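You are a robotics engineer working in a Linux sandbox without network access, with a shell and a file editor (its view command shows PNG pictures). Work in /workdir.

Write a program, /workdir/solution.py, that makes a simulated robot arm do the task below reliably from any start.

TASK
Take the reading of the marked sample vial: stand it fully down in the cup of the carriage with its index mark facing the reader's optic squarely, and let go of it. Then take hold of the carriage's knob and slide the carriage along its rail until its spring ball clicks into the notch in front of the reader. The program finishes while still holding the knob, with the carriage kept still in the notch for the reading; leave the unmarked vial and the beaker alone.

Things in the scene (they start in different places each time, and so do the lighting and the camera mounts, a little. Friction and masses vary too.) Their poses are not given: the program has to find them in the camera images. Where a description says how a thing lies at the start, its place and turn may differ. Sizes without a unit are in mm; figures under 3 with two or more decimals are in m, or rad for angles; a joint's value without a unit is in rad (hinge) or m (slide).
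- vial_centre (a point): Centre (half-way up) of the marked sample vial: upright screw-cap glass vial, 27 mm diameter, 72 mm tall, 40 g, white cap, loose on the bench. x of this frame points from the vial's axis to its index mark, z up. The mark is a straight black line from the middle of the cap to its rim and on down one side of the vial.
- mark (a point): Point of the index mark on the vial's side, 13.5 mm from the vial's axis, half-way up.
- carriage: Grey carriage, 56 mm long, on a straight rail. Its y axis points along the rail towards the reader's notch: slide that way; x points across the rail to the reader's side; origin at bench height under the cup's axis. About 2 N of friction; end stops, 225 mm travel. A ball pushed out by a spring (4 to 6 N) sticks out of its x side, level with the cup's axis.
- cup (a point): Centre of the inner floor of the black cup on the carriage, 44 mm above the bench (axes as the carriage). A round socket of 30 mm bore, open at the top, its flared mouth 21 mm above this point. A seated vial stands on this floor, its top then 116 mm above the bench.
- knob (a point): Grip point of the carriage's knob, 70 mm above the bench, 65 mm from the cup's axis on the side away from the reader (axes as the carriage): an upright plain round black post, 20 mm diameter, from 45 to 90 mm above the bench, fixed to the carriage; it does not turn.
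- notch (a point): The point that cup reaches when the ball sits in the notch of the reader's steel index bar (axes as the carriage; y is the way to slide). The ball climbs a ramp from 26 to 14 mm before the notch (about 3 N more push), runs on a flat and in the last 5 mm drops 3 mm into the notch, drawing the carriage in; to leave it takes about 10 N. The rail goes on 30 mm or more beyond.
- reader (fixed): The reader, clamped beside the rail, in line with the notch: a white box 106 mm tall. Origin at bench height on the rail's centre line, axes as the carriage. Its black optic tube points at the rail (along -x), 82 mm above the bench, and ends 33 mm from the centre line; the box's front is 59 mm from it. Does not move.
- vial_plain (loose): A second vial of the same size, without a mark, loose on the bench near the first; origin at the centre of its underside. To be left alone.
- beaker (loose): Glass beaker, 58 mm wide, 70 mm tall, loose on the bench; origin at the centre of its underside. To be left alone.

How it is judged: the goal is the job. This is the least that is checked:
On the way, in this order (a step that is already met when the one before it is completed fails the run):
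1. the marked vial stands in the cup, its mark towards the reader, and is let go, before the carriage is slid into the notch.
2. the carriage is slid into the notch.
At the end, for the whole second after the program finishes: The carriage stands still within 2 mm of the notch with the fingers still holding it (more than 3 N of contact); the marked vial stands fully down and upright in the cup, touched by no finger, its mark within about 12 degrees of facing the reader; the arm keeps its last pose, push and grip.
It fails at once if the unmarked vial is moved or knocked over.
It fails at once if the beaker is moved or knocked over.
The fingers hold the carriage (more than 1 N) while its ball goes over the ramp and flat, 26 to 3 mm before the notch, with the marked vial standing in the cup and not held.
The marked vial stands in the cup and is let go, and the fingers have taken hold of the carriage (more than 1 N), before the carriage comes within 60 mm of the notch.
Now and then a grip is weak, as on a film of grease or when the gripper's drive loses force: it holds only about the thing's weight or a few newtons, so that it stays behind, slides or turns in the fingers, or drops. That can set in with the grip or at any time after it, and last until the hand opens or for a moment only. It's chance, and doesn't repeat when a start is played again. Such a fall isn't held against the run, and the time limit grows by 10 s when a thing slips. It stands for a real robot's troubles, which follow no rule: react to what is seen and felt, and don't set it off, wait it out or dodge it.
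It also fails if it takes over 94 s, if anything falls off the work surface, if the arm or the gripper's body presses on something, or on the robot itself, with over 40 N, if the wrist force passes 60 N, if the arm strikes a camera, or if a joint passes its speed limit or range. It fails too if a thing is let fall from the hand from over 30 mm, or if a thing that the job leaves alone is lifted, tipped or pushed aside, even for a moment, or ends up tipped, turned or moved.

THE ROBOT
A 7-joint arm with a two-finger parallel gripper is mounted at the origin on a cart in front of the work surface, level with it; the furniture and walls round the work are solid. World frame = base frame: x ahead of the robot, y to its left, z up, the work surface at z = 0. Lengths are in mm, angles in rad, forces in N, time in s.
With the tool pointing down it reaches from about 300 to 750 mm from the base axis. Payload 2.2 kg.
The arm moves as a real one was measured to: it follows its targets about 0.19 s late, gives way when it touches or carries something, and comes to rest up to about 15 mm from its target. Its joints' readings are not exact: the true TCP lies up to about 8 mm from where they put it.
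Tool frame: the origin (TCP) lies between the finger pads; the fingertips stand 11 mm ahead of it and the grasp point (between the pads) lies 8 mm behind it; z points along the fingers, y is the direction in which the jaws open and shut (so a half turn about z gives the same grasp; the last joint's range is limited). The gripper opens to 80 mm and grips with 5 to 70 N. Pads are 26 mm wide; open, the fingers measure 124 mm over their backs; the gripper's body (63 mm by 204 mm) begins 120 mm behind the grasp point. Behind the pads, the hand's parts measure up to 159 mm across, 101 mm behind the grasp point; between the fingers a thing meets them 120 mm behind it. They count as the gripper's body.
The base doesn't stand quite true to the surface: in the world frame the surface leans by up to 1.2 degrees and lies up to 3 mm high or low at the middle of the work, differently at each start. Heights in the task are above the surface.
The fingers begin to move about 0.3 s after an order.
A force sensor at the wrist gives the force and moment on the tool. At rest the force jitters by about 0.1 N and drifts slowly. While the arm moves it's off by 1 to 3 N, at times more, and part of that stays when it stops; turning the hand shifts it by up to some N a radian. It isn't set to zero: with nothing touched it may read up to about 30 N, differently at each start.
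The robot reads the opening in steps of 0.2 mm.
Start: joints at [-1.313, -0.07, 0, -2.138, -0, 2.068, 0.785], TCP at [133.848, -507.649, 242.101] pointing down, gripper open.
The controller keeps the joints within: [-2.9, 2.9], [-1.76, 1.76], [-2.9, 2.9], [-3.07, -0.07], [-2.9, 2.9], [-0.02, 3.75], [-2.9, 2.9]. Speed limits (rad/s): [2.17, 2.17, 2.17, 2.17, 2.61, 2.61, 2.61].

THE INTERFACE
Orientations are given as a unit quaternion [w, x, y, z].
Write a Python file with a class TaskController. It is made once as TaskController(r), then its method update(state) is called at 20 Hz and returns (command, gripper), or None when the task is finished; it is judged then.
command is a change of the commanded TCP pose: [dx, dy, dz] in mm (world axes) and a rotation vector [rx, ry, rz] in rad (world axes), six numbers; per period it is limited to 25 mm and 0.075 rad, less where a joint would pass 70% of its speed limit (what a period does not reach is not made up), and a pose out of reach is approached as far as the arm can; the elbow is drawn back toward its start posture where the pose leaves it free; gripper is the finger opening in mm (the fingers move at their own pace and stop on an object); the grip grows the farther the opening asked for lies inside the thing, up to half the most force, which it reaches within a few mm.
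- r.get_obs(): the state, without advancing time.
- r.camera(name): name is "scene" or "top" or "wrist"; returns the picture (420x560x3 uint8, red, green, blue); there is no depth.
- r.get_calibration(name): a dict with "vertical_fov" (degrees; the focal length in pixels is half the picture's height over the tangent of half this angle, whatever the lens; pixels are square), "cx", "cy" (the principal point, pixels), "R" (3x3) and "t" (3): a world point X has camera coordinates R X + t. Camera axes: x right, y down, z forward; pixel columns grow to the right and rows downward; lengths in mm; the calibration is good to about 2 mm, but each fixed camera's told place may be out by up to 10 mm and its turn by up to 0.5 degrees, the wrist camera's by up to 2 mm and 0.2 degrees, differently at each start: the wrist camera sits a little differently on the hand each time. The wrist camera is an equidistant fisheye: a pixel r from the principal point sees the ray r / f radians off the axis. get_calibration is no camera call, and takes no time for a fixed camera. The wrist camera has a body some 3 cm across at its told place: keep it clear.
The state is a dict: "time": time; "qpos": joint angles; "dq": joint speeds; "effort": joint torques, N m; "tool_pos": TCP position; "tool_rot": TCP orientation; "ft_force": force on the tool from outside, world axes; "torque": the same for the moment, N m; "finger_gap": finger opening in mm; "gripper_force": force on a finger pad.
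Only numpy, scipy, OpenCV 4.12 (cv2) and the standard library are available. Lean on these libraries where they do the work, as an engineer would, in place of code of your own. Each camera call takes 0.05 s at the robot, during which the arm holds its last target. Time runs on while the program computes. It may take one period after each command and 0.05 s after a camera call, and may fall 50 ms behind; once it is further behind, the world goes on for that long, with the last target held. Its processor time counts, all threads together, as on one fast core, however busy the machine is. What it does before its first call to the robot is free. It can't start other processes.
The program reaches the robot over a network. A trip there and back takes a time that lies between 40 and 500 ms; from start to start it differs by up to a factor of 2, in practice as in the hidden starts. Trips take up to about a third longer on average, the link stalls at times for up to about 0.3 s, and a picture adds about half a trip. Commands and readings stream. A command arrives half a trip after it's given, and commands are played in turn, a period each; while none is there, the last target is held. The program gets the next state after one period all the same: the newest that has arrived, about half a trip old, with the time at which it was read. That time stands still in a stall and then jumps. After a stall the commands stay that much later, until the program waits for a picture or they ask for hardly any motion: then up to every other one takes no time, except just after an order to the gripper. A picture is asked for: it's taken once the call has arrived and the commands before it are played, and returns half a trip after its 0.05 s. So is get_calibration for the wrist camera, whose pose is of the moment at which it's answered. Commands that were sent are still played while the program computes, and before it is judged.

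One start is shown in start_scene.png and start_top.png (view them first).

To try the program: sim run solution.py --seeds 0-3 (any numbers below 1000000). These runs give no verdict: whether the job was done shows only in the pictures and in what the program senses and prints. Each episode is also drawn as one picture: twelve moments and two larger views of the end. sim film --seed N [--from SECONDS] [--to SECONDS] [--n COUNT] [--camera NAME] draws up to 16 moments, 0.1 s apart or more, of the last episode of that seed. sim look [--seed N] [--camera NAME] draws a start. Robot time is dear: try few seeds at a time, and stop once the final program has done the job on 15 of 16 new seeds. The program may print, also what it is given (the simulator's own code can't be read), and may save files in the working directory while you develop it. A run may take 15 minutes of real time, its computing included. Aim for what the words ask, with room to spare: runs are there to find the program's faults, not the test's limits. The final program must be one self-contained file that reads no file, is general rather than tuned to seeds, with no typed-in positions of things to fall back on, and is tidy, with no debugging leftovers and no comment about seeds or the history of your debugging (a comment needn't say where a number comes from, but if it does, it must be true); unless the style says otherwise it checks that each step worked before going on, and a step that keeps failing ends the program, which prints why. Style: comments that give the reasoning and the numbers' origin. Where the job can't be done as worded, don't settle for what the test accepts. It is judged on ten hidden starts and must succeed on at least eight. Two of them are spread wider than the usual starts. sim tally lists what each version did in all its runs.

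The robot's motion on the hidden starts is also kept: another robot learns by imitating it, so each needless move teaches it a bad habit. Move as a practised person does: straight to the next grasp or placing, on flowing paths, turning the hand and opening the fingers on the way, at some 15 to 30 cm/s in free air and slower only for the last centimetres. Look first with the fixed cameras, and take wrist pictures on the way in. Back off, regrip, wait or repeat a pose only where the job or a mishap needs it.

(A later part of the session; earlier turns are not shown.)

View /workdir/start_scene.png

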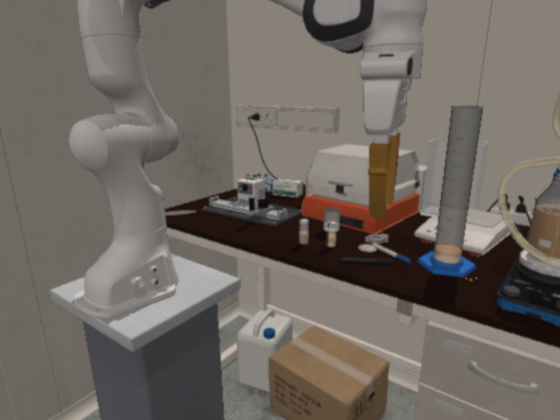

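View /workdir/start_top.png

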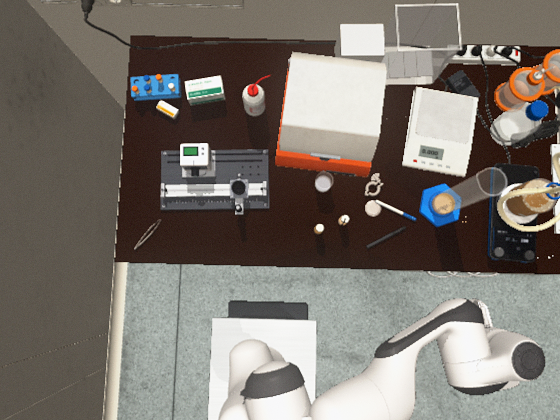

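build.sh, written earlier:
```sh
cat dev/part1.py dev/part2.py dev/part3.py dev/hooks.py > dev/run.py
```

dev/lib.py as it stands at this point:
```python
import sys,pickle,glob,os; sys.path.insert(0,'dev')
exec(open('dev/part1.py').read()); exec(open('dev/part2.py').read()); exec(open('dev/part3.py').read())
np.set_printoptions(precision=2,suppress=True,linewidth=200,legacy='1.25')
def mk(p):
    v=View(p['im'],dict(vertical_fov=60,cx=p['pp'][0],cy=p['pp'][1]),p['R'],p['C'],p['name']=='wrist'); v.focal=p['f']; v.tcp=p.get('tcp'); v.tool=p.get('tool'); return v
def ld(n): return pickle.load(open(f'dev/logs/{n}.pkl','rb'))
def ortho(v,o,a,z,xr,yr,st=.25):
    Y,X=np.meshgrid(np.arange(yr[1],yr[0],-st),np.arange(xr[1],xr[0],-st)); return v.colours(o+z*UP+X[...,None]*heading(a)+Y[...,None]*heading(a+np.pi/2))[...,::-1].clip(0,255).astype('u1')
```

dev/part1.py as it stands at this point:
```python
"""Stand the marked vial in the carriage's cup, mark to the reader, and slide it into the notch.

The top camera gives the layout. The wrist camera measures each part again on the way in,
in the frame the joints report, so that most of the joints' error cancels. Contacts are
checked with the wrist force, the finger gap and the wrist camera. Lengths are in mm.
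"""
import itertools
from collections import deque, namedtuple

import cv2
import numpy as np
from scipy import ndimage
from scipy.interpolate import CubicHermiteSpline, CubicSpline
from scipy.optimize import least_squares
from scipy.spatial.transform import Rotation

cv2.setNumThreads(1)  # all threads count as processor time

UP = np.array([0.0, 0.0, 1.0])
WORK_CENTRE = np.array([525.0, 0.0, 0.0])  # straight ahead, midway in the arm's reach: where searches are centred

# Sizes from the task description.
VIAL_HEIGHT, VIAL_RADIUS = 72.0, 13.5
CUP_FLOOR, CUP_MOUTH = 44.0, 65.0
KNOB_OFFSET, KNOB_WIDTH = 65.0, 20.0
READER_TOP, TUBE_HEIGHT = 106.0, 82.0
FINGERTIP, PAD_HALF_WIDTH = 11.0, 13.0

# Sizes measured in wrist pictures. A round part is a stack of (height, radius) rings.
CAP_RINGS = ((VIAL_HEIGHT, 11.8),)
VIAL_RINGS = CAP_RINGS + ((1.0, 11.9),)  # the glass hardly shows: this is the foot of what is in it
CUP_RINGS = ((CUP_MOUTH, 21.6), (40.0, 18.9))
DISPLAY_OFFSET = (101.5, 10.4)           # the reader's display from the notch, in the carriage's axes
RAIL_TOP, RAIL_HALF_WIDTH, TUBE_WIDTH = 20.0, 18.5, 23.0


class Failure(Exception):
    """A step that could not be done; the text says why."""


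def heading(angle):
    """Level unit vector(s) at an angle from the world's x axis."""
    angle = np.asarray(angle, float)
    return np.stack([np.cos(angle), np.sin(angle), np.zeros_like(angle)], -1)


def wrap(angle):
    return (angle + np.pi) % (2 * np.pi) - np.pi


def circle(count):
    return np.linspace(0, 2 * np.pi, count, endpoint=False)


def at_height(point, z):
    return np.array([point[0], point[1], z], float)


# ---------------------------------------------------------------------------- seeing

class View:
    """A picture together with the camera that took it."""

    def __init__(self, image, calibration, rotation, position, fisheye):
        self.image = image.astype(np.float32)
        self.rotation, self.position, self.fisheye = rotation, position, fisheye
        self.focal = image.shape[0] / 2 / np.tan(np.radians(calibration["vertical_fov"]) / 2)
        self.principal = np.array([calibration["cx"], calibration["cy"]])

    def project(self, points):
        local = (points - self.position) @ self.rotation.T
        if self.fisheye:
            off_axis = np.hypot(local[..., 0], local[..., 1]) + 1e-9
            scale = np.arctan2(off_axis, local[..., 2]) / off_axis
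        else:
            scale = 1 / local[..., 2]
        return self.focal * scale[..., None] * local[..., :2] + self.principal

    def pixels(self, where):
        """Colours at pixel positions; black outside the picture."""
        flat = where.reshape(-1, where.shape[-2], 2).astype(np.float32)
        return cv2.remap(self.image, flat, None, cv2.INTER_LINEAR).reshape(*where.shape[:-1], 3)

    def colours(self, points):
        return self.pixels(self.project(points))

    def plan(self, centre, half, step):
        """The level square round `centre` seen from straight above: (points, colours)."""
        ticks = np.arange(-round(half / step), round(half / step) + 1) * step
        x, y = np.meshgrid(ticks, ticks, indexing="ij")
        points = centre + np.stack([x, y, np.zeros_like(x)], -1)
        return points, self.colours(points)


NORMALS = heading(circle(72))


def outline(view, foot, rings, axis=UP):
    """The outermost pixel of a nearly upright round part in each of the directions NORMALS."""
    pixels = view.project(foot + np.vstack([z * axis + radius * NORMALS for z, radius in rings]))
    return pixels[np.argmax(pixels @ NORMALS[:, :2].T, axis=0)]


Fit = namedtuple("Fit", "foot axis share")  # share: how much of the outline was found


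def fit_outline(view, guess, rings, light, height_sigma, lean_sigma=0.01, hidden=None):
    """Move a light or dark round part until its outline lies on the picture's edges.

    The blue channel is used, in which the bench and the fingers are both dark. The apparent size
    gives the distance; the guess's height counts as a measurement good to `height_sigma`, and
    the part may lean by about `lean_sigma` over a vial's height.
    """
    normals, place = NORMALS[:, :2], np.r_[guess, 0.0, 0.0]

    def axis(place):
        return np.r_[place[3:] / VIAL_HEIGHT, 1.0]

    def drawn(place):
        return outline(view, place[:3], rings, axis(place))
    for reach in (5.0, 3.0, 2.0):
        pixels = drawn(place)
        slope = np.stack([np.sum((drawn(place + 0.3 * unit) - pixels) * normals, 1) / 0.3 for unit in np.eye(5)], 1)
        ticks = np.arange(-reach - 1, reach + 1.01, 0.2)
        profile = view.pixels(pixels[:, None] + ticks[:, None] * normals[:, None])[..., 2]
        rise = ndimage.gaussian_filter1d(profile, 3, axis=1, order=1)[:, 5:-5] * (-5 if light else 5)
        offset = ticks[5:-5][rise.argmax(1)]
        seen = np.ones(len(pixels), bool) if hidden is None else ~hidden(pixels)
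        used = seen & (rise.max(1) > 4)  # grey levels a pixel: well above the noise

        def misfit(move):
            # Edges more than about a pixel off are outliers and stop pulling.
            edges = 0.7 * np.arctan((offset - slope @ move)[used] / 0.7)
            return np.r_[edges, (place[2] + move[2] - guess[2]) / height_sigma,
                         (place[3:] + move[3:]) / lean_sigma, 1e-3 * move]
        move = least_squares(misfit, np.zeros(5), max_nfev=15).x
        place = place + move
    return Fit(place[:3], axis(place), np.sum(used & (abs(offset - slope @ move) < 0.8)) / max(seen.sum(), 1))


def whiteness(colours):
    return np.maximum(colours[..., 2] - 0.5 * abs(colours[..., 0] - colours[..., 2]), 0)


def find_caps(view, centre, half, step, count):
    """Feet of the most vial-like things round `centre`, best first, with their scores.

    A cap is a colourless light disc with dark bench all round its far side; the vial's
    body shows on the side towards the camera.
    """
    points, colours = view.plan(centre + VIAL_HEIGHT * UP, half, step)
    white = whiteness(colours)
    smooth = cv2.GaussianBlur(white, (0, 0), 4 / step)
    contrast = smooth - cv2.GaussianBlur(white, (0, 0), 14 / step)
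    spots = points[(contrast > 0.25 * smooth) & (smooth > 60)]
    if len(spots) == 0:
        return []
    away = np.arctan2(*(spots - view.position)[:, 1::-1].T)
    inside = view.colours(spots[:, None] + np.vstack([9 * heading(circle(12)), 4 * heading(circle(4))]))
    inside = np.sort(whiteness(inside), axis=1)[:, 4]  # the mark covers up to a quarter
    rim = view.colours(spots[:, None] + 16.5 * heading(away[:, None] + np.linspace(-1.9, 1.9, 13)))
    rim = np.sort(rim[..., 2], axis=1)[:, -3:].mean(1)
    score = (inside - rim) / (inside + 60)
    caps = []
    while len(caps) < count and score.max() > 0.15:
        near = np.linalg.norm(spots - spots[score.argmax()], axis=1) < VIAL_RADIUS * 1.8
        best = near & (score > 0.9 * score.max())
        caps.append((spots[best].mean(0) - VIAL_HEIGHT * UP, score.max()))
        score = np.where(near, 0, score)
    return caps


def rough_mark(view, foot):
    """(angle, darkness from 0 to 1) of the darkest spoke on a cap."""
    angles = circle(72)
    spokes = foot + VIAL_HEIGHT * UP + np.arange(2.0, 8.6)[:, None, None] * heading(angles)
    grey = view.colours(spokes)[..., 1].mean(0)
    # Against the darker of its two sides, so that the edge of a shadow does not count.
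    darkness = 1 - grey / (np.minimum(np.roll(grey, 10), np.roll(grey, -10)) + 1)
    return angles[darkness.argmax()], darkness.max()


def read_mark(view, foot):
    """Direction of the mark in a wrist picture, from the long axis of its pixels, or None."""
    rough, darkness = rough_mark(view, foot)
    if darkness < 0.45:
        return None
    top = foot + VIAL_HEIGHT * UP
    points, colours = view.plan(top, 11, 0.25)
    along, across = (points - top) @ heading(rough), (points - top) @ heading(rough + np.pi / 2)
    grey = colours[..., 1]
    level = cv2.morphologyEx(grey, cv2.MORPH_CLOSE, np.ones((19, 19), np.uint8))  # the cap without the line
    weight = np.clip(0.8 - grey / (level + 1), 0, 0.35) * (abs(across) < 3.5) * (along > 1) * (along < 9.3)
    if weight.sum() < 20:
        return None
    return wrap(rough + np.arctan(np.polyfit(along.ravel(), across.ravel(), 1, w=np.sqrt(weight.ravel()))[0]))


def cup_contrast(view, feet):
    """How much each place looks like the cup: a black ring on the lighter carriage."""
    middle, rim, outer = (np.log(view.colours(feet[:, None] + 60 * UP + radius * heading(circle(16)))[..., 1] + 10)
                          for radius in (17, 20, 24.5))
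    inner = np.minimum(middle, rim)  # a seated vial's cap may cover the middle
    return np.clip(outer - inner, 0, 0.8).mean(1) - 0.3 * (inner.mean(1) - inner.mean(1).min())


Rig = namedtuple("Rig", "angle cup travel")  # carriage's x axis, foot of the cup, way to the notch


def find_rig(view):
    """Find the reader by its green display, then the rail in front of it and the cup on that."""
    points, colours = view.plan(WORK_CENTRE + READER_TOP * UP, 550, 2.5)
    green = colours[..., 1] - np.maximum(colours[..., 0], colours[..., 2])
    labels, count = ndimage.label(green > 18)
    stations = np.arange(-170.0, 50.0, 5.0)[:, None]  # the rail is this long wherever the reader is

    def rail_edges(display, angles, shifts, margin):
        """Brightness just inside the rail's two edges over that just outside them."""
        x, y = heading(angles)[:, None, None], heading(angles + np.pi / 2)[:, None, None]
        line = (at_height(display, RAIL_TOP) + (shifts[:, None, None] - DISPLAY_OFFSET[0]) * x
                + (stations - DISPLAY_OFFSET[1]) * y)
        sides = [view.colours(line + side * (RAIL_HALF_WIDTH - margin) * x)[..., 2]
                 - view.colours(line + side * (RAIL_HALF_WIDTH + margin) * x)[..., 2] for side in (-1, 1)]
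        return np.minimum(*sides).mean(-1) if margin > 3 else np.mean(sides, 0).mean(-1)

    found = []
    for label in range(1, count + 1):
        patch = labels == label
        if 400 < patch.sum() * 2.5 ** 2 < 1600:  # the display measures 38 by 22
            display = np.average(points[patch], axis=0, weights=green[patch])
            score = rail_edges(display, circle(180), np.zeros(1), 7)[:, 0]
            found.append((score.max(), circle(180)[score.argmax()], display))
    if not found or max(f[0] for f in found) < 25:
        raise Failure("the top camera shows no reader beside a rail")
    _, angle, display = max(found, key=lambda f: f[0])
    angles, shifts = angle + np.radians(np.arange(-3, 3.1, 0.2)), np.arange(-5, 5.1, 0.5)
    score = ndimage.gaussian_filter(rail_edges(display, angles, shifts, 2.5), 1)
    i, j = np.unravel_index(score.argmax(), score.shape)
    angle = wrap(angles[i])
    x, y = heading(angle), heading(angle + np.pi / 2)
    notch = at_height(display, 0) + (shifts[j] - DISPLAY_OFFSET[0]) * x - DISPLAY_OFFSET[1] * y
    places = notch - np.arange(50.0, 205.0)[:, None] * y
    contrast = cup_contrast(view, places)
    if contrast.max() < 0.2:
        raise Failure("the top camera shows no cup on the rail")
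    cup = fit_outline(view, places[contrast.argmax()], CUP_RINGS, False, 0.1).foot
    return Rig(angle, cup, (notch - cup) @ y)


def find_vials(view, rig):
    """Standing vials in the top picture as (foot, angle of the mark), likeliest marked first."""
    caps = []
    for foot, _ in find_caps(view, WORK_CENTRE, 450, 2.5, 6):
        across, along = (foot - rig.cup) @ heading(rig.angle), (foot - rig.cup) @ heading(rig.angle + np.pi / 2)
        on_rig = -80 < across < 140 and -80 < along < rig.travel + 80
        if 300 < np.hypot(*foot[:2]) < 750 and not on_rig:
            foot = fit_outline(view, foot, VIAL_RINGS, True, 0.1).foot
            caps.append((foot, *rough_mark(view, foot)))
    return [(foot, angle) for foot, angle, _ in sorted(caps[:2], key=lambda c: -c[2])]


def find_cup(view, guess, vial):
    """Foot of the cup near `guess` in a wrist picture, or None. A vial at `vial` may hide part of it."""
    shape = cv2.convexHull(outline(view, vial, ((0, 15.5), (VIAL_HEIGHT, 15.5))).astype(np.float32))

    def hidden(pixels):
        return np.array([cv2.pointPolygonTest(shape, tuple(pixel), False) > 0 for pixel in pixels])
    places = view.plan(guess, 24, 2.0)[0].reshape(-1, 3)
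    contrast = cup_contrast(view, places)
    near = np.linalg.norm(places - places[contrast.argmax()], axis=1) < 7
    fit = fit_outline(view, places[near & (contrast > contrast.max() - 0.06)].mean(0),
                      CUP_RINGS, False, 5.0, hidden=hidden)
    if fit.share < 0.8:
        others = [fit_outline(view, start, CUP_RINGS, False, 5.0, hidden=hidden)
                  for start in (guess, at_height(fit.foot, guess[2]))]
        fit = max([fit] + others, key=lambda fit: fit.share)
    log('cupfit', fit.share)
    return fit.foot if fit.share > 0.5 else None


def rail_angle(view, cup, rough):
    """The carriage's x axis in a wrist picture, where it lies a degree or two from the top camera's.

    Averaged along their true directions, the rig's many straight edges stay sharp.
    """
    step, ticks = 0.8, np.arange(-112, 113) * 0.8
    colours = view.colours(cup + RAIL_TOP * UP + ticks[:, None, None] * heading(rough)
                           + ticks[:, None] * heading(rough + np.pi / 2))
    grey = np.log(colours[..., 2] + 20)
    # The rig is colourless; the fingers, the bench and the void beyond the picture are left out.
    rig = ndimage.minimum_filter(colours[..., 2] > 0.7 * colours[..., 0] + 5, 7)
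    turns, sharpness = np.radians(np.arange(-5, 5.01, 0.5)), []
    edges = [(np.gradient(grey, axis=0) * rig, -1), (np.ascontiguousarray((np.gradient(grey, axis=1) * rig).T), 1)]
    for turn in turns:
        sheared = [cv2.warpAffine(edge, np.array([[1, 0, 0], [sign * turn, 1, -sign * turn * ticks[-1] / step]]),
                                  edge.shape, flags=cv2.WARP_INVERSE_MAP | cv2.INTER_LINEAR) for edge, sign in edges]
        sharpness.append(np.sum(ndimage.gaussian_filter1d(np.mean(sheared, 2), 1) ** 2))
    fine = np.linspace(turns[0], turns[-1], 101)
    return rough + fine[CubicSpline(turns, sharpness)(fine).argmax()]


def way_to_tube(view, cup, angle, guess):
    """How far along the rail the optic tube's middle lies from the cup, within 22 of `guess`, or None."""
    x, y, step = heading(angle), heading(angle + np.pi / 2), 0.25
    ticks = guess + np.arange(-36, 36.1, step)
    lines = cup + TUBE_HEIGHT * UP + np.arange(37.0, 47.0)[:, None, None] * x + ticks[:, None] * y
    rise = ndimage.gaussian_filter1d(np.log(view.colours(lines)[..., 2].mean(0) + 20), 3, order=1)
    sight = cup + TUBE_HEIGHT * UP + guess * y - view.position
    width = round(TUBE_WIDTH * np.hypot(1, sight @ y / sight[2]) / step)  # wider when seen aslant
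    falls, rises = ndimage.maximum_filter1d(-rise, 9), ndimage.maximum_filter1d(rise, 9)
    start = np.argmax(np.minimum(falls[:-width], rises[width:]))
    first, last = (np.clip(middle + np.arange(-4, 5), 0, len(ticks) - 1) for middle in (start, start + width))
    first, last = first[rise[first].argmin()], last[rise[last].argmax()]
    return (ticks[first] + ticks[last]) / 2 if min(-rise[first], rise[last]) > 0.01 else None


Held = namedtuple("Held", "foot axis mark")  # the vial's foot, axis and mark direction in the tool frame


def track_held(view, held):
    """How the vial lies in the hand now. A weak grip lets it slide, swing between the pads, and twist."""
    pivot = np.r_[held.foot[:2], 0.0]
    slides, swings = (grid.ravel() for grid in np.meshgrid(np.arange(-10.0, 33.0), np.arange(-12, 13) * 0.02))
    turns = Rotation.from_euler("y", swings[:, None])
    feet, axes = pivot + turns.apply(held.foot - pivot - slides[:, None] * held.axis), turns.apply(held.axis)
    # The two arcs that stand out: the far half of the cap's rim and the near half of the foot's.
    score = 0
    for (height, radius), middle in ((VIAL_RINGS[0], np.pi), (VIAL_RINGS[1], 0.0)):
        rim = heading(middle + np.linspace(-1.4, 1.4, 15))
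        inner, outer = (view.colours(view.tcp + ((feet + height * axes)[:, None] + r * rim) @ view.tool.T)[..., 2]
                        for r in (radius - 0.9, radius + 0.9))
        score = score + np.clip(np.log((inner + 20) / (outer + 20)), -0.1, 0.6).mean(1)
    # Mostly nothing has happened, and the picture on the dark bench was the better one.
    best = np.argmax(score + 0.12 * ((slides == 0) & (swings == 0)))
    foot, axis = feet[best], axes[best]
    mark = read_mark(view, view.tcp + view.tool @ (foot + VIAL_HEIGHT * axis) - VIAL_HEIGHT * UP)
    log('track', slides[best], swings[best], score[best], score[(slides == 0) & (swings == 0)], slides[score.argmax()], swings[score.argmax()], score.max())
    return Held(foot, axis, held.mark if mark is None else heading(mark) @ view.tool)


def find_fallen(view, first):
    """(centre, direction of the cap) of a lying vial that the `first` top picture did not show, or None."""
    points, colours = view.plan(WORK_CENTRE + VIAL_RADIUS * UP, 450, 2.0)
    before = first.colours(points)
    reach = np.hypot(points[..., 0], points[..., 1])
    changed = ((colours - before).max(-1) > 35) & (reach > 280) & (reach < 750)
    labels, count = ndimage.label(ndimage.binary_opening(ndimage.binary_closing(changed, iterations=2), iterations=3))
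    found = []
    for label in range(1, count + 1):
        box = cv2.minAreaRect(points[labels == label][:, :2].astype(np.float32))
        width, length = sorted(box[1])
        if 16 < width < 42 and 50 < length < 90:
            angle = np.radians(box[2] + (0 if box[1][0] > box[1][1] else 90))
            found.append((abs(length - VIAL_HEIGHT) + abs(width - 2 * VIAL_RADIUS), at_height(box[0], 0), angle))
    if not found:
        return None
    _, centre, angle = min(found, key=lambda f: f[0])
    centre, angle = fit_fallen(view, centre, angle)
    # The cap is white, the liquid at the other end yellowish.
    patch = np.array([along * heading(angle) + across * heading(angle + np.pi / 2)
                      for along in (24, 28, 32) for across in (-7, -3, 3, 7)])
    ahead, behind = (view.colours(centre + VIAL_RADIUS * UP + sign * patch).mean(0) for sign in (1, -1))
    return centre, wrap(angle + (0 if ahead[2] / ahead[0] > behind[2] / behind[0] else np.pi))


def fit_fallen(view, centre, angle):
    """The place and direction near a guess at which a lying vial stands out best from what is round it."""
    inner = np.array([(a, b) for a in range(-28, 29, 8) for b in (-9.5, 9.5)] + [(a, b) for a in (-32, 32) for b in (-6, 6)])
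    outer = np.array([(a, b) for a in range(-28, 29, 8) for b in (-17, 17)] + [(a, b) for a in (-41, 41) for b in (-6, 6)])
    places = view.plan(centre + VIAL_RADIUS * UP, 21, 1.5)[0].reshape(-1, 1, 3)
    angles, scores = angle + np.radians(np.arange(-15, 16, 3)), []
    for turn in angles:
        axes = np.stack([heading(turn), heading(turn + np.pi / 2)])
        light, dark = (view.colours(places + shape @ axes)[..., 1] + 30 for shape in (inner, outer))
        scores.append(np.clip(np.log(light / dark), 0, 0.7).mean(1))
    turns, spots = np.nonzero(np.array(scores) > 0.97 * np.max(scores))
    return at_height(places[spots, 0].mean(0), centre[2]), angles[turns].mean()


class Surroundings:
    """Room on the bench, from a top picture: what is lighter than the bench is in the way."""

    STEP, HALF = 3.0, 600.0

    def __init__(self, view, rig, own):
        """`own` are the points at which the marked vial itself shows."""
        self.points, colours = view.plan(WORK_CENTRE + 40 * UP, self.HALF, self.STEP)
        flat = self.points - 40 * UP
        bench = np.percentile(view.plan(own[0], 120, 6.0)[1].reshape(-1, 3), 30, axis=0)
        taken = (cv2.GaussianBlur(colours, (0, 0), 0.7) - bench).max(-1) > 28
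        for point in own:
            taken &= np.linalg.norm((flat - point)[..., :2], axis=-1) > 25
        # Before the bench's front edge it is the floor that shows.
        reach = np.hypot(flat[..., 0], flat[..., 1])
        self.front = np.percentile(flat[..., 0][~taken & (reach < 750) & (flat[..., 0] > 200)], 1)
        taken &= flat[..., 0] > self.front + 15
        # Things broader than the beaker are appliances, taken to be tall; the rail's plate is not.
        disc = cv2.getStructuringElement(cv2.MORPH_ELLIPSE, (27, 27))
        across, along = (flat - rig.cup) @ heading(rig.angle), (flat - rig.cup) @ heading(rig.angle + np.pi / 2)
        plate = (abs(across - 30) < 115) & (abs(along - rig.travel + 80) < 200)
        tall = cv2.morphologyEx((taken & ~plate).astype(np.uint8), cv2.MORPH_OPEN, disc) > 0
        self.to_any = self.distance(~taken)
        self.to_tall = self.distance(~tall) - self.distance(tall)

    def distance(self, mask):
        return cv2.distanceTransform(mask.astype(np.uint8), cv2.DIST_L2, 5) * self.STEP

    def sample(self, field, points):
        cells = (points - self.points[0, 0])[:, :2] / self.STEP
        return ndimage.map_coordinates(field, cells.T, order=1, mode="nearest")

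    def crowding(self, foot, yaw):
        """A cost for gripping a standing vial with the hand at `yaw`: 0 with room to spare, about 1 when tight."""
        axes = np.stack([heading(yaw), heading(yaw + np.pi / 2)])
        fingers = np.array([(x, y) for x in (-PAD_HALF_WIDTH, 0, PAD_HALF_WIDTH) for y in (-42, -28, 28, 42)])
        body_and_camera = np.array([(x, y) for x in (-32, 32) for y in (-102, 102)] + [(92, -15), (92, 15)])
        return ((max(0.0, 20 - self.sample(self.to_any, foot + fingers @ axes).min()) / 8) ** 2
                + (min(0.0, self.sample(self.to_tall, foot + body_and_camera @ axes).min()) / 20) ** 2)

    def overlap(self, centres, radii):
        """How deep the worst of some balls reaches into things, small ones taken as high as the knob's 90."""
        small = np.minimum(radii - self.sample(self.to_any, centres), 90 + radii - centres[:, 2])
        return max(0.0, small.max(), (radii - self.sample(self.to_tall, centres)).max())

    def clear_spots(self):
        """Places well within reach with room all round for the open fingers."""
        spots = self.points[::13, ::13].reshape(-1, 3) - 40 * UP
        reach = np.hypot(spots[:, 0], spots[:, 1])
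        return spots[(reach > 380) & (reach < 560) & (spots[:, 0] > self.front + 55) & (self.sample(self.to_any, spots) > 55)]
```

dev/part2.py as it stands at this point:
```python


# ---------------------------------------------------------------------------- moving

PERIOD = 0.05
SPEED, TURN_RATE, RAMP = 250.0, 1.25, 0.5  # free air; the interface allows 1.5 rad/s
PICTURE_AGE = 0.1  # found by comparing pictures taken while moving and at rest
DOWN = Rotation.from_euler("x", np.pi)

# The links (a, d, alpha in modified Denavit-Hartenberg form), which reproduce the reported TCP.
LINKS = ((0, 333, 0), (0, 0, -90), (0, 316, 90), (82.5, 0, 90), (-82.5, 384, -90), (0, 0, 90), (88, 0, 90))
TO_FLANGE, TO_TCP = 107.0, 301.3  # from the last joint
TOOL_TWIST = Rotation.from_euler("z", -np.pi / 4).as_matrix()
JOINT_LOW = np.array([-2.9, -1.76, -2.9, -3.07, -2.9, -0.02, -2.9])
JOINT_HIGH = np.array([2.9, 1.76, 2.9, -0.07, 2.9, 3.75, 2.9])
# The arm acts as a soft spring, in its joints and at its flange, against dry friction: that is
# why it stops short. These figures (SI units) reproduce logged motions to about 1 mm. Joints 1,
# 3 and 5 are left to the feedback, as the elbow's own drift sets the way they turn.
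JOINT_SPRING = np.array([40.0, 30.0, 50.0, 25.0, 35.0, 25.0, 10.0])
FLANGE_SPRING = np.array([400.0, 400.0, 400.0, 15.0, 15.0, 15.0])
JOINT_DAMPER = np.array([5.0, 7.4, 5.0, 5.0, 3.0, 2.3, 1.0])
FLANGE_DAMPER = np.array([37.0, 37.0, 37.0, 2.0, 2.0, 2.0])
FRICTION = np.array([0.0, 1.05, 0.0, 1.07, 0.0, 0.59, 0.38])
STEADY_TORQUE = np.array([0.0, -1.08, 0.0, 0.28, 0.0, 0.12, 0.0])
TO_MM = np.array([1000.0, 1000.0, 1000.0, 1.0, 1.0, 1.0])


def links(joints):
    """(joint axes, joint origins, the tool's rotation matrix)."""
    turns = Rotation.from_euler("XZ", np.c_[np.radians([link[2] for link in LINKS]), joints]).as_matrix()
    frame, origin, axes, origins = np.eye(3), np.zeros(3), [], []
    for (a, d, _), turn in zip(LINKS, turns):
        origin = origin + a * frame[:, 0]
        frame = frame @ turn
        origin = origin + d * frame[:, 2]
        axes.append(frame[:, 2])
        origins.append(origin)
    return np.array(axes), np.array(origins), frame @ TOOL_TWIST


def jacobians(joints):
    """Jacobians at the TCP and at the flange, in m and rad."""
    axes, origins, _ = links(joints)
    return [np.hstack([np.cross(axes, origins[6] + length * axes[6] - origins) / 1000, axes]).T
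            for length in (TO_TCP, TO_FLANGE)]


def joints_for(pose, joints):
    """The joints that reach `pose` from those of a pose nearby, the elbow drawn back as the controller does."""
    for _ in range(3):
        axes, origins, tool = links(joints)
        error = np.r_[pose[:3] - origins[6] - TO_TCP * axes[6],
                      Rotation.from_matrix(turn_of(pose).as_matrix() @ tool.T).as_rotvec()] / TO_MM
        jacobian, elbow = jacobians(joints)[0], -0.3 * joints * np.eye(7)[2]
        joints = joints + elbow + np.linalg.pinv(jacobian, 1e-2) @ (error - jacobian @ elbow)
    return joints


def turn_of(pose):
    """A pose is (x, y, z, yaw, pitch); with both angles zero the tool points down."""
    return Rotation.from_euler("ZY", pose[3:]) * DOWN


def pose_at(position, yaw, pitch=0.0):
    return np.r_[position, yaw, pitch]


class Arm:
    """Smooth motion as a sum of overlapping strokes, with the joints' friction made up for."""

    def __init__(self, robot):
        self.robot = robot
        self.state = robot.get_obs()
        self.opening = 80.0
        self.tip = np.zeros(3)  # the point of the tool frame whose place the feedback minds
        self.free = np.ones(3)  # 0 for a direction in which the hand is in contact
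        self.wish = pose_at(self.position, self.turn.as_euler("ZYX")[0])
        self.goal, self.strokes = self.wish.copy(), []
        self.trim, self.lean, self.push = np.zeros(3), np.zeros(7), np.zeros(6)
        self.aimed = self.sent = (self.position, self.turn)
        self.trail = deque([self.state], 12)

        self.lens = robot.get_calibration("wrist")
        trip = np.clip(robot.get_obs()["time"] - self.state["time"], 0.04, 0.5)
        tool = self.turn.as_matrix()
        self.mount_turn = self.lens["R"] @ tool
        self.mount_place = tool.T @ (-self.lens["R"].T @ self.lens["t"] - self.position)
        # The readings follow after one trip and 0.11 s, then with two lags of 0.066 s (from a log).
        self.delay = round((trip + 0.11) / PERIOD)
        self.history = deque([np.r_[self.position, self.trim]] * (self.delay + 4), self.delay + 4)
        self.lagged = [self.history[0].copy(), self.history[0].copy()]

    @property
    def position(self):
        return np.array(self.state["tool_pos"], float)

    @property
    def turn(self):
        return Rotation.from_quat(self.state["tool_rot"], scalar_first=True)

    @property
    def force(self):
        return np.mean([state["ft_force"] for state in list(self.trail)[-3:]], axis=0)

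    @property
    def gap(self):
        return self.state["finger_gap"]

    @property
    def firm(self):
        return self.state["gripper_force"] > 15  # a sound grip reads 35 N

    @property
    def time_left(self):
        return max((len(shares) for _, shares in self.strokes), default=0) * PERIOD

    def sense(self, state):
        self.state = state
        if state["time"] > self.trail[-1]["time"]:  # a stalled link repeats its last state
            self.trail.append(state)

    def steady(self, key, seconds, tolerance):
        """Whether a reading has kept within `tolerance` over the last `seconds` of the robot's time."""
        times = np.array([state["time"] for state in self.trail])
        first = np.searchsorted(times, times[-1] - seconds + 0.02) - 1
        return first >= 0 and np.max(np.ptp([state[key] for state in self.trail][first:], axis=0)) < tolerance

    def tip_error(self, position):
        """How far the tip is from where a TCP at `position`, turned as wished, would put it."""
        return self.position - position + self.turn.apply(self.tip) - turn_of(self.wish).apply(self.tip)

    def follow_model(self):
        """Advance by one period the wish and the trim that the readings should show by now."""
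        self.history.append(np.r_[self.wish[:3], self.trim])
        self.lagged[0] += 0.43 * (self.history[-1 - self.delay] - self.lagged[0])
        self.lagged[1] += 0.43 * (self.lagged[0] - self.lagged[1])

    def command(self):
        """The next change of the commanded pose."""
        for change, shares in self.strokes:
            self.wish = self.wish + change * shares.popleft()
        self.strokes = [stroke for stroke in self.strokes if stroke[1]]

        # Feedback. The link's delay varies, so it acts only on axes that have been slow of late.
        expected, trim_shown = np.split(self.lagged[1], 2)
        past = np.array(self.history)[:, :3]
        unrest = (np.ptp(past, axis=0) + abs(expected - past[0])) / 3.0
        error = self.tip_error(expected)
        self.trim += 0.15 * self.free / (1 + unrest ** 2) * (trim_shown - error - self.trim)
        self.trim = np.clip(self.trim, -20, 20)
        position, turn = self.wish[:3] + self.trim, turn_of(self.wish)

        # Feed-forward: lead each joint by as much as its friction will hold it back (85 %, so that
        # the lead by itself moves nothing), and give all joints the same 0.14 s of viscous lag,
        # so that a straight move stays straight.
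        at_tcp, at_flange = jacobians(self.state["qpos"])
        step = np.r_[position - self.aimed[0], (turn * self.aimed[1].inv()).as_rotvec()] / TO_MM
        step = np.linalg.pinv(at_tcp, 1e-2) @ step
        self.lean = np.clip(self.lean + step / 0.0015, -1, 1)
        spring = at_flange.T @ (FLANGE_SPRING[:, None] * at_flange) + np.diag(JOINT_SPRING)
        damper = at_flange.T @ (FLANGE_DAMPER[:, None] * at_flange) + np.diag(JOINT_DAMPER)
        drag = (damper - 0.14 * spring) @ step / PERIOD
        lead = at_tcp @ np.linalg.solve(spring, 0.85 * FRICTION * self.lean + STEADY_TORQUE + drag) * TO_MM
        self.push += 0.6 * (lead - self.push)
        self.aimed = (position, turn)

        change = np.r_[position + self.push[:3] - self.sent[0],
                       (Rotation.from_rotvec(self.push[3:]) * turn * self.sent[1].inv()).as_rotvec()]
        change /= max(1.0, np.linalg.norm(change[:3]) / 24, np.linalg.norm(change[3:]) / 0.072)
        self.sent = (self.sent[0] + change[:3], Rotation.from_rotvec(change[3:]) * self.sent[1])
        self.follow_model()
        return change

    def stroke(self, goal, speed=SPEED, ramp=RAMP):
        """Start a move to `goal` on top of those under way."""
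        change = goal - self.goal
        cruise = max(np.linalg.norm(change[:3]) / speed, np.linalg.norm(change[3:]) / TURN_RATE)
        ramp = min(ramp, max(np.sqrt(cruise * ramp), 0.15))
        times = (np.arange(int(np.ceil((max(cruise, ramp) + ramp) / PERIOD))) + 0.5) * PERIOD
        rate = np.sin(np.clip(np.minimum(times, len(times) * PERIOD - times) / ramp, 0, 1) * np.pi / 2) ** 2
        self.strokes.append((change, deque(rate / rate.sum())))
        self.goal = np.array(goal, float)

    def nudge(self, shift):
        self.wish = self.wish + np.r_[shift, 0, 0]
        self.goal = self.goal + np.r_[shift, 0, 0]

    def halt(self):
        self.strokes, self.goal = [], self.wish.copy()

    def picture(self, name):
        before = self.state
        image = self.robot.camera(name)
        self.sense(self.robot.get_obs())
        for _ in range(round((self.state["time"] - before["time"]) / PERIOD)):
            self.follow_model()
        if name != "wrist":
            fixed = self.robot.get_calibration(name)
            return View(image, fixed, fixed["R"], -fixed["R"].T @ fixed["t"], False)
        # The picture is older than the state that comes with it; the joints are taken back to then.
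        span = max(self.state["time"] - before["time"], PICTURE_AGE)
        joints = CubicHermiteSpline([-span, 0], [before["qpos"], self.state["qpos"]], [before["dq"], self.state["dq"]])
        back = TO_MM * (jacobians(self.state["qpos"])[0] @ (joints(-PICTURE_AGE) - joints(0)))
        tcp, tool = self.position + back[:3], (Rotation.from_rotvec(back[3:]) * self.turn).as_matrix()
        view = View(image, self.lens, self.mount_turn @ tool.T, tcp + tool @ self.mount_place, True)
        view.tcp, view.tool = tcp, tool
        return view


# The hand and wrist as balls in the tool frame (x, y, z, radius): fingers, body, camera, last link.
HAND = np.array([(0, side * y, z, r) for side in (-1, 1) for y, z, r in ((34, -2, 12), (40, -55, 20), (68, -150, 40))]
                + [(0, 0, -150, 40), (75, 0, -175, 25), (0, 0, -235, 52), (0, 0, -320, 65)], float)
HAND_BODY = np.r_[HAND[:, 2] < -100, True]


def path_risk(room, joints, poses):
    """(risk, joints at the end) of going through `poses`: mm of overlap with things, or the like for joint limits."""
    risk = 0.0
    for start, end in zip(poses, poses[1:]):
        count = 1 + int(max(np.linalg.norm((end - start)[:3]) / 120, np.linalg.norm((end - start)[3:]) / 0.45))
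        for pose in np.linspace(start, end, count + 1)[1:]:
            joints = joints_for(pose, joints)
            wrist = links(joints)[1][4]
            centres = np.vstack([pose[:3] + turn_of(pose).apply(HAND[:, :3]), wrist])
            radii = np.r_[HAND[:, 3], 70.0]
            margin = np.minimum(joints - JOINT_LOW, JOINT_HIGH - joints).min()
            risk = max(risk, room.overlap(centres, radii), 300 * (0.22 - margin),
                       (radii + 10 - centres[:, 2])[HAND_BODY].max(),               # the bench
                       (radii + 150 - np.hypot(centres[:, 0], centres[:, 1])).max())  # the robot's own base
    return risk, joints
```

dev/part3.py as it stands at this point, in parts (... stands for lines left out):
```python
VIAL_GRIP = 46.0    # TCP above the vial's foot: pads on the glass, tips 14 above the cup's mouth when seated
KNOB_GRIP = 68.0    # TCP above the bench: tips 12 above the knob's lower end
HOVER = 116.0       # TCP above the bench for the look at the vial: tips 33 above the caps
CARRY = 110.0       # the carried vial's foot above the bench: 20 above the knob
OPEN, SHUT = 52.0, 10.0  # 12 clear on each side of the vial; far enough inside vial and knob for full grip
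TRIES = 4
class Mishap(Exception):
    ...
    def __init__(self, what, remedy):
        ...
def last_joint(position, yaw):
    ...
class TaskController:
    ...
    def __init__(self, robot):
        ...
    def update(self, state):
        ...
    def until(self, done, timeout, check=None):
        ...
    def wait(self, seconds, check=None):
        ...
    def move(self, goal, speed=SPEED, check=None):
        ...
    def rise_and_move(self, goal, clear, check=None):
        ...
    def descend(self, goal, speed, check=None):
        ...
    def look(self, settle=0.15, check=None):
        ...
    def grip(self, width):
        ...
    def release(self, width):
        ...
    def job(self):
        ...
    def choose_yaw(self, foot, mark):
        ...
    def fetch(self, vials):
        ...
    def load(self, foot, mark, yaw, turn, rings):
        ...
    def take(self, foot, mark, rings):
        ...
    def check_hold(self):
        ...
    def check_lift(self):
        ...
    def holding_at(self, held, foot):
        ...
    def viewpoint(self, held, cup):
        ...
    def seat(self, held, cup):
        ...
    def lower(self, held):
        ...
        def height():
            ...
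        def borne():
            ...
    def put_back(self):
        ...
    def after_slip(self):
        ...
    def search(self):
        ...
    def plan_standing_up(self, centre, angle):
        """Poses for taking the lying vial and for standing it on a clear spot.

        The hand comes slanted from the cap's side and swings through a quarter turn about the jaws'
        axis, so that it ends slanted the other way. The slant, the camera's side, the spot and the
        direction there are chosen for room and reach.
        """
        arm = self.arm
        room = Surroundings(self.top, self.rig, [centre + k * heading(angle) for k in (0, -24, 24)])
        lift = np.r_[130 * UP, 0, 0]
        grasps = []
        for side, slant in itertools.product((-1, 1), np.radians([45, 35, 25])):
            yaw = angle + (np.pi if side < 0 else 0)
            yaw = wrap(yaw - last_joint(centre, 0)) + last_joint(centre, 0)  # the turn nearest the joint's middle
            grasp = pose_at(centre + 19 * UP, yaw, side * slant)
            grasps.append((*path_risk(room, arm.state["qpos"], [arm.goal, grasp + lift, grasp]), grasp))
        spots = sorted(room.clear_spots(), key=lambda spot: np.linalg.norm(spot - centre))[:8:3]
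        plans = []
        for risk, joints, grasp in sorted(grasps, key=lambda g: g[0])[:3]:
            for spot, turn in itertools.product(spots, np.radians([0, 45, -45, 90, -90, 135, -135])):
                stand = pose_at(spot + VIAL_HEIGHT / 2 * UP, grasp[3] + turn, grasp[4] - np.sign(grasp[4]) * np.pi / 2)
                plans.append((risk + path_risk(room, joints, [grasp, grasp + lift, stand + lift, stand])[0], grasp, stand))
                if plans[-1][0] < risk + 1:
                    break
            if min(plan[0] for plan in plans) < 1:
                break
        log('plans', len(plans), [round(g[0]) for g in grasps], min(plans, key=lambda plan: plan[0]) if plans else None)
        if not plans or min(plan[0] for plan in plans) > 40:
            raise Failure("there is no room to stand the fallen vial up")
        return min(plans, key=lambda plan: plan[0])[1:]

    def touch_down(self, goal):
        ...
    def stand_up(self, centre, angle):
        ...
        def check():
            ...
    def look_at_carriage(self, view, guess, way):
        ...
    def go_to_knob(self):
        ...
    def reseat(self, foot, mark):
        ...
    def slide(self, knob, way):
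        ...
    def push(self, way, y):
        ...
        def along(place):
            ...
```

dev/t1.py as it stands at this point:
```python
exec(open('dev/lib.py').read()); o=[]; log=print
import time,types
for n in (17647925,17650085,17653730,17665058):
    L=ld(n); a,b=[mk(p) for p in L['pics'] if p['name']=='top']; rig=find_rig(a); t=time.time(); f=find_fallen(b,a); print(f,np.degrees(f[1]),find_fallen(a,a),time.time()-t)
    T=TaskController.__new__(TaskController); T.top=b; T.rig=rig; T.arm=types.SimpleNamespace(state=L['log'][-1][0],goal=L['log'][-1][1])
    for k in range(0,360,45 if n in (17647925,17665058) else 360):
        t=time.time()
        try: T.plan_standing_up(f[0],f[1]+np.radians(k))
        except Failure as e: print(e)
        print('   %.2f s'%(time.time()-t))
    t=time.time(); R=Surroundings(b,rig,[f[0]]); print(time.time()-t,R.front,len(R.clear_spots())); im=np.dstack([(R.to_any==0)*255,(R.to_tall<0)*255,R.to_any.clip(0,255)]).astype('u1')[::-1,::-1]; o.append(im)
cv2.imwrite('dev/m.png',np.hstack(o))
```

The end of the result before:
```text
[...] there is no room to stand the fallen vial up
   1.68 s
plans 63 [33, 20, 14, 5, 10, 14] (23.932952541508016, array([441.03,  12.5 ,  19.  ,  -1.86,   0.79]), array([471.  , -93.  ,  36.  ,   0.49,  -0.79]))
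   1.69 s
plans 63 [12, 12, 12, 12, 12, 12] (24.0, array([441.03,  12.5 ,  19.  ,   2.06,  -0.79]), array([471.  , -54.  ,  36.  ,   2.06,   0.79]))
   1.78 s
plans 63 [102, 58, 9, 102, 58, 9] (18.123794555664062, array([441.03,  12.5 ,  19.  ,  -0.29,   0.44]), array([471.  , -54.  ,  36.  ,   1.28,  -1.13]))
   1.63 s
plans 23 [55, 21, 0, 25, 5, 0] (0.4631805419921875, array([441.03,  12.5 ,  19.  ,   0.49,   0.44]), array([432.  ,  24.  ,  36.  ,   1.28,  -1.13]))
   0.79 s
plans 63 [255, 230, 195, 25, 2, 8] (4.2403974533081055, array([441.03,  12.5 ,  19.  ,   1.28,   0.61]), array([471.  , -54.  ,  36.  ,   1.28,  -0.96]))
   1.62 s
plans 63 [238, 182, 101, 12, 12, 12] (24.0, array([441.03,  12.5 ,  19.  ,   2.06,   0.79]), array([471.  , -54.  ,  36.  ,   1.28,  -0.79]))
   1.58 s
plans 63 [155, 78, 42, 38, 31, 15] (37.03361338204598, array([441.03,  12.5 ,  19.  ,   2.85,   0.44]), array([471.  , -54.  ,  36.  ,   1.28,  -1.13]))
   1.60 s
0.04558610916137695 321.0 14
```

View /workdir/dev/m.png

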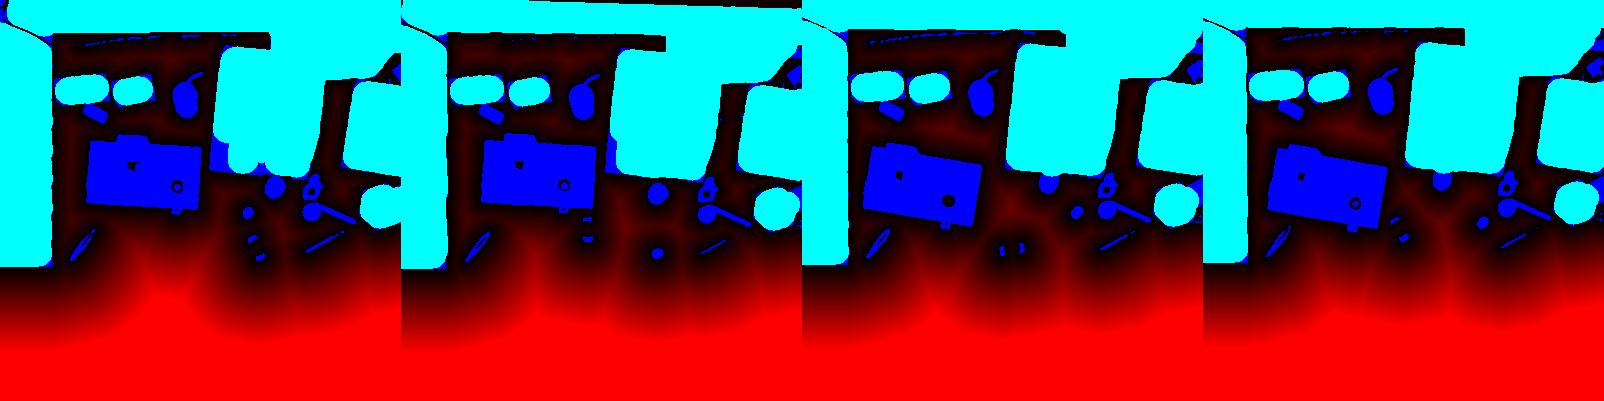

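```bash
cd /workdir; python3 - <<'E'
s=open('dev/part1.py').read()
s=s.replace("(abs(along - rig.travel + 80) < 200)","(along > -105) & (along < rig.travel + 110)")
s=s.replace("on_rig = -80 < across < 140 and -80 < along < rig.travel + 80","on_rig = -80 < across < 140 and -60 < along < rig.travel + 80")
open('dev/part1.py','w').write(s)
s=open('dev/part2.py').read()
s=s.replace("300 * (0.22 - margin)","300 * (0.15 - margin)").replace("radii + 150 -","radii + 120 -")
open('dev/part2.py','w').write(s)
s=open('dev/part3.py').read()
s=s.replace("np.radians([45, 35, 25])","np.radians([45, 35, 25, 17])")
s=s.replace("grasp = pose_at(centre + 19 * UP, yaw","grasp = pose_at(centre + 8 * heading(angle) + 19 * UP, yaw").replace("spot + VIAL_HEIGHT / 2 * UP","spot + (VIAL_HEIGHT / 2 + 8) * UP")
open('dev/part3.py','w').write(s)
E
sed -i 's/for k in range(0,360,45 if n in (17647925,17665058) else 360)/for k in [0]/' dev/t1.py; python3 dev/t1.py | grep plans
sh dev/build.sh; (cat dev/run.py; echo FRAC=0; cat dev/drop.py) > dev/run_drop.py; sim run dev/run_drop.py --seeds 16-19 | grep -v -E "cupfit|track"
```

```text
plans 2 [20, 2, 0, 0, 0, 0, 0, 0] (0.0, array([ 377.03, -174.01,   19.  ,    0.43,   -0.44]), array([ 393.  , -171.  ,   44.  ,    1.21,    1.13]))
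plans 12 [79, 37, 0, 0, 48, 10, 0, 0] (0.0, array([447.09,  42.52,  19.  ,   3.18,  -0.44]), array([393.  ,  63.  ,  44.  ,   1.61,   1.13]))
plans 1 [241, 192, 125, 50, 5, 0, 0, 0] (0.0, array([379.87, -20.67,  19.  ,   1.74,   0.61]), array([393.  , -15.  ,  44.  ,   1.74,  -0.96]))
plans 49 [81, 51, 18, 0, 143, 229, 285, 332] (11.557808370748717, array([433.99,   8.72,  19.  ,   0.49,  -0.3 ]), array([393.  ,  24.  ,  44.  ,  -1.86,   1.27]))
seed 16: ran (43.71 s, 0.36 s of it while the program computed)
  peaks (forces smoothed over 0.04 s; joint_speed as a share of its limit): {'wrist_N': 23.18, 'joint_speed': 0.71}
  printed:
    0.22 rig -3.4 [561.96  68.54   0.  ] 134.88
    0.22 yaw [-120.   156.6] 0.0
    drop at 0.05526067122464156
    3.00 vial [ 437.88 -170.08    4.  ] [3.88 6.56 4.  ] 0.9 -2.59 -2.79
    4.50 grip 24.33 34.99 [-0.17  0.3  -1.44]
    4.67 held [1.74 1.84 3.42] 0.9 -2.59 [-1.89 -0.55 41.42]
    At 6.5 s: the vial slipped out of the fingers.
    11.06 fallen (array([ 384.27, -171.54,    0.  ]), -2.7019196801435417)
    11.06 plans 2 [17, 0, 0, 0, 0, 0, 0, 0] (0.0, array([ 377.03, -174.95,   19.  ,    0.44,   -0.61]), array([ 393.  , -171.  ,   44.  ,    1.23,    0.96]))
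    13.86 lying [1.26 4.03 0.  ] 1.58
    17.11 touch True [ 0.64 -0.2  -3.72]
    18.71 grip 24.17 35.39 [-0.75 -0.86 -0.17]
    23.86 touch True [ 2.77 -1.24  8.11]
    26.31 yaw [ 25.   -70.19] 1.57
    28.04 vial [ 386.53 -168.74    3.87] [-10.35  -4.31  -0.13] 0.9 -1.3 1.17
    28.04 yaw [25.   71.09] 1.57
    29.59 grip 24.33 35.0 [ 0.14 -0.68 -5.25]
    29.77 held [2.54 1.78 2.36] 0.93 -1.31 [ 2.8  -0.48 38.66]
    32.30 cup [569.7   67.98   3.86] [ 3.86 -7.12 -0.14] 1.2
    33.65 mouth [ 0.06 -0.22 26.66]
    34.30 floor True -0.19 [-0.2   0.33  3.08] peak [-0.6   0.37  0.78] [1.34 0.26 7.81]
    37.53 carriage [-2.18  5.94  3.54] 1.2 way 131.51 134.88 [ 1.75  0.87 42.44] 0.72 -0.3
    39.08 grip 17.49 34.99 [-0.13  0.73 -6.8 ]
    42.13 load 0.02 -1.37 0.8 17.33 34.94
    42.32 carriage [ 0.42  1.56 -1.51] 1.3 way 0.42 -4.45 [ 1.38  0.89 41.77] 0.78 -1.31
    In the notch (+0.4 mm), mark -1.3 degrees from the reader.
    LOG /workdir/dev/logs/17901696.pkl delay 3
seed 17: ran (51.09 s, 1.22 s of it while the program computed)
  peaks (forces smoothed over 0.04 s; joint_speed as a share of its limit): {'wrist_N': 8.34, 'joint_speed': 0.64}
  printed:
    0.28 rig -3.2 [565.58 108.91   0.  ] 132.53
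    0.28 yaw [-115.   191.8] 0.0
    drop at 0.695490786148821
    3.19 vial [ 449.55 -155.37    1.17] [  9.87 -10.63   1.17] 0.93 2.87 2.88
    4.79 grip 24.33 35.0 [-0.15  0.63 -2.94]
    5.02 held [0.98 1.05 0.74] 0.93 2.88 [-0.59 -0.43 42.34]
    At 8.7 s: the vial slipped out of the fingers.
    13.94 fallen (array([420.07,  46.46,   0.  ]), 2.7888367098160725)
    13.94 plans 63 [106, 74, 39, 10, 28, 22, 8, 0] (13.207386016845703, array([412.56,  49.22,  19.  ,   2.79,   0.3 ]), array([393.  ,  24.  ,  44.  ,   1.22,  -1.27]))
    19.23 lying [6.95 0.38 0.  ] 1.96
    22.77 touch True [ 0.7   0.3  -4.93]
    24.32 grip 24.17 34.99 [-0.2   0.22  1.13]
    30.77 touch True [ 3.5   0.13 -5.13]
    33.38 yaw [ 60.   -69.79] 3.17
    35.19 vial [403.32  10.37   2.35] [ 0.46 -2.99  1.18] 0.92 2.06 1.16
    35.19 yaw [  60.   -121.25] 3.17
    37.25 grip 24.33 35.0 [ 1.65  0.64 -1.73]
    37.48 held [0.35 1.48 1.64] 0.96 2.07 [ 0.02 -0.44 42.81]
    40.59 cup [579.34  96.25   7.41] [ 3.9  -2.03  6.24] 0.1
    42.19 mouth [ 0.41 -0.05 26.98]
    42.84 floor True -0.46 [-2.59  0.12  8.02] peak [-0.58  1.15  2.75] [0.36 0.59 7.54]
    45.52 carriage [-1.18  1.82  0.27] 1.3 way 132.78 132.53 [ 0.67 -0.85 43.39] 0.92 -2.97
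    47.12 grip 17.17 34.99 [-0.11  0.97 -0.58]
    49.47 load 0.2 -2.46 1.83 17.17 34.98
    49.68 carriage [0.38 2.07 1.93] 1.5 way -0.43 -0.93 [ 0.37 -0.26 43.41] 0.89 -2.16
    In the notch (-0.4 mm), mark -2.2 degrees from the reader.
    LOG /workdir/dev/logs/17905878.pkl delay 3
seed 18: ran (50.45 s, 1.17 s of it while the program computed)
  peaks (forces smoothed over 0.04 s; joint_speed as a share of its limit): {'wrist_N': 9.15, 'joint_speed': 0.7}
  printed:
    0.27 rig -10.2 [520.26 158.73  -0.  ] 153.61
    0.27 yaw [  75.  -125.2] 0.0
    drop at 0.7323223139965195
    3.47 vial [ 455.77 -138.28    1.93] [ -4.48 -18.48   1.93] 0.83 1.92 2.01
    5.12 grip 24.33 34.97 [-0.13  0.78 -2.44]
    5.33 held [1.2  1.75 2.33] 0.88 1.92 [ 0.94  0.69 41.57]
    At 8.4 s: the vial slipped out of the fingers.
    13.72 fallen (array([334.65, -67.98,   0.  ]), 1.868201246262024)
    13.72 plans 63 [256, 193, 100, 25, 8, 14, 21, 21] (12.520012678650533, array([332.31, -60.33,  19.  ,   1.87,   0.79]), array([393.  , -54.  ,  44.  ,   1.87,  -0.79]))
    18.32 lying [ 10.69 -15.75   0.  ] 3.42
    21.88 touch True [ 0.6  -0.99 -4.9 ]
    23.27 grip 24.17 35.29 [ 1.3  -0.24  0.38]
    24.82 grip 22.9 35.04 [ 0.18 -0.4   0.03]
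    31.52 touch False [ -0.22   0.23 -21.36]
    33.92 yaw [  45.   -107.04] 0.0
    35.79 vial [389.85 -74.4    2.83] [ 1.34 -1.92  0.89] 0.9 0.29 1.69
    35.79 yaw [ 40.   -26.61] 0.0
    37.79 grip 23.37 35.0 [ 1.75  0.35 -1.79]
    38.01 held [ 1.3   0.39 -0.89] 0.89 0.3 [-0.76  0.54 45.1 ]
    40.37 cup [516.46 144.47   5.41] [0.68 4.22 3.48] 2.1
    42.02 mouth [ 0.46  0.17 25.91]
    42.62 floor True -0.01 [-1.68 -0.02  6.65] peak [-0.27 -0.22  0.65] [0.77 0.79 7.99]
    44.78 carriage [0.1  2.99 0.77] 1.7 way 152.98 153.61 [ 0.1  -0.11 44.82] 0.51 -1.13
    46.43 grip 15.9 35.0 [-0.53  1.39 -1.93]
    48.83 load 0.28 -3.94 1.98 15.9 35.0
    49.04 carriage [0.65 1.82 2.24] 1.9 way -0.06 -0.31 [ 0.68  1.04 45.6 ] 0.65 -1.58
    In the notch (-0.1 mm), mark -1.6 degrees from the reader.
    LOG /workdir/dev/logs/17915925.pkl delay 3
seed 19: ran (51.28 s, 1.13 s of it while the program computed)
  peaks (forces smoothed over 0.04 s; joint_speed as a share of its limit): {'wrist_N': 6.13, 'joint_speed': 0.62}
  printed:
    0.27 rig -10.4 [512.23 142.22  -0.  ] 167.6
    0.27 yaw [-15.  -30.4] 0.0
    drop at 0.20285103171045193
    3.55 vial [495.56 -73.1    3.35] [ -7.1  -15.39   3.35] 0.83 0.32 0.35
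    5.20 grip 24.33 34.99 [ 0.34  0.06 -1.57]
    The grip on the vial is weak; taking it afresh.
    6.76 grip 23.21 35.0 [ 1.18 -2.96 -1.62]
    6.97 held [-0.12  1.24 -3.19] 0.92 0.33 [-2.46 -1.19 47.58]
    At 8.8 s: the vial slipped out of the fingers.
    13.88 fallen (array([442.52,  12.06,   0.  ]), -2.6454458286016003)
    13.88 plans 49 [79, 50, 17, 0, 141, 233, 294, 331] (11.557808370748734, array([435.49,   8.26,  19.  ,   0.5 ,  -0.3 ]), array([393.  ,  24.  ,  44.  ,  -1.86,   1.27]))
    17.99 lying [-1.66  2.69  0.  ] 1.24
    21.69 touch True [  1.05  -0.19 -10.22]
    23.09 grip 22.74 35.05 [0.15 0.93 1.09]
    30.04 touch True [2.27 0.23 0.22]
    32.79 yaw [-40.   106.57] 0.13
    34.96 vial [390.81   3.21   4.1 ] [ 4.91 -5.39  0.74] 0.9 -2.27 -2.04
    36.91 grip 23.05 35.0 [1.6  0.47 0.31]
    37.12 held [-1.59  2.61 -3.22] 0.86 -2.3 [-3.63 -0.94 49.56]
    40.19 cup [505.96 121.04   2.91] [ 0.82 -5.79 -0.44] 0.1
    41.79 mouth [ 0.24 -0.1  25.86]
    42.34 floor True 1.29 [-0.75  0.63  4.22] peak [-0.48  0.58  0.39] [1.06 1.01 9.29]
    45.41 carriage [0.56 5.75 2.11] 1.0 way 167.1 167.6 [-0.4  -0.77 43.12] 0.82 2.43
    47.08 grip 15.9 35.0 [-1.01  1.14 -1.78]
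    49.62 load 1.17 -3.14 1.44 15.9 35.02
    49.83 carriage [1.64 3.03 1.18] 1.6 way -0.38 0.62 [-0.72  0.14 43.3 ] 0.83 6.34
    In the notch (-0.4 mm), mark +6.3 degrees from the reader.
    LOG /workdir/dev/logs/17915438.pkl delay 3
seed 16 drawn, picture: /workdir/pics/film_26_16.png
seed 17 drawn, picture: /workdir/pics/film_26_17.png
seed 18 drawn, picture: /workdir/pics/film_26_18.png
seed 19 drawn, picture: /workdir/pics/film_26_19.png
4 run
```

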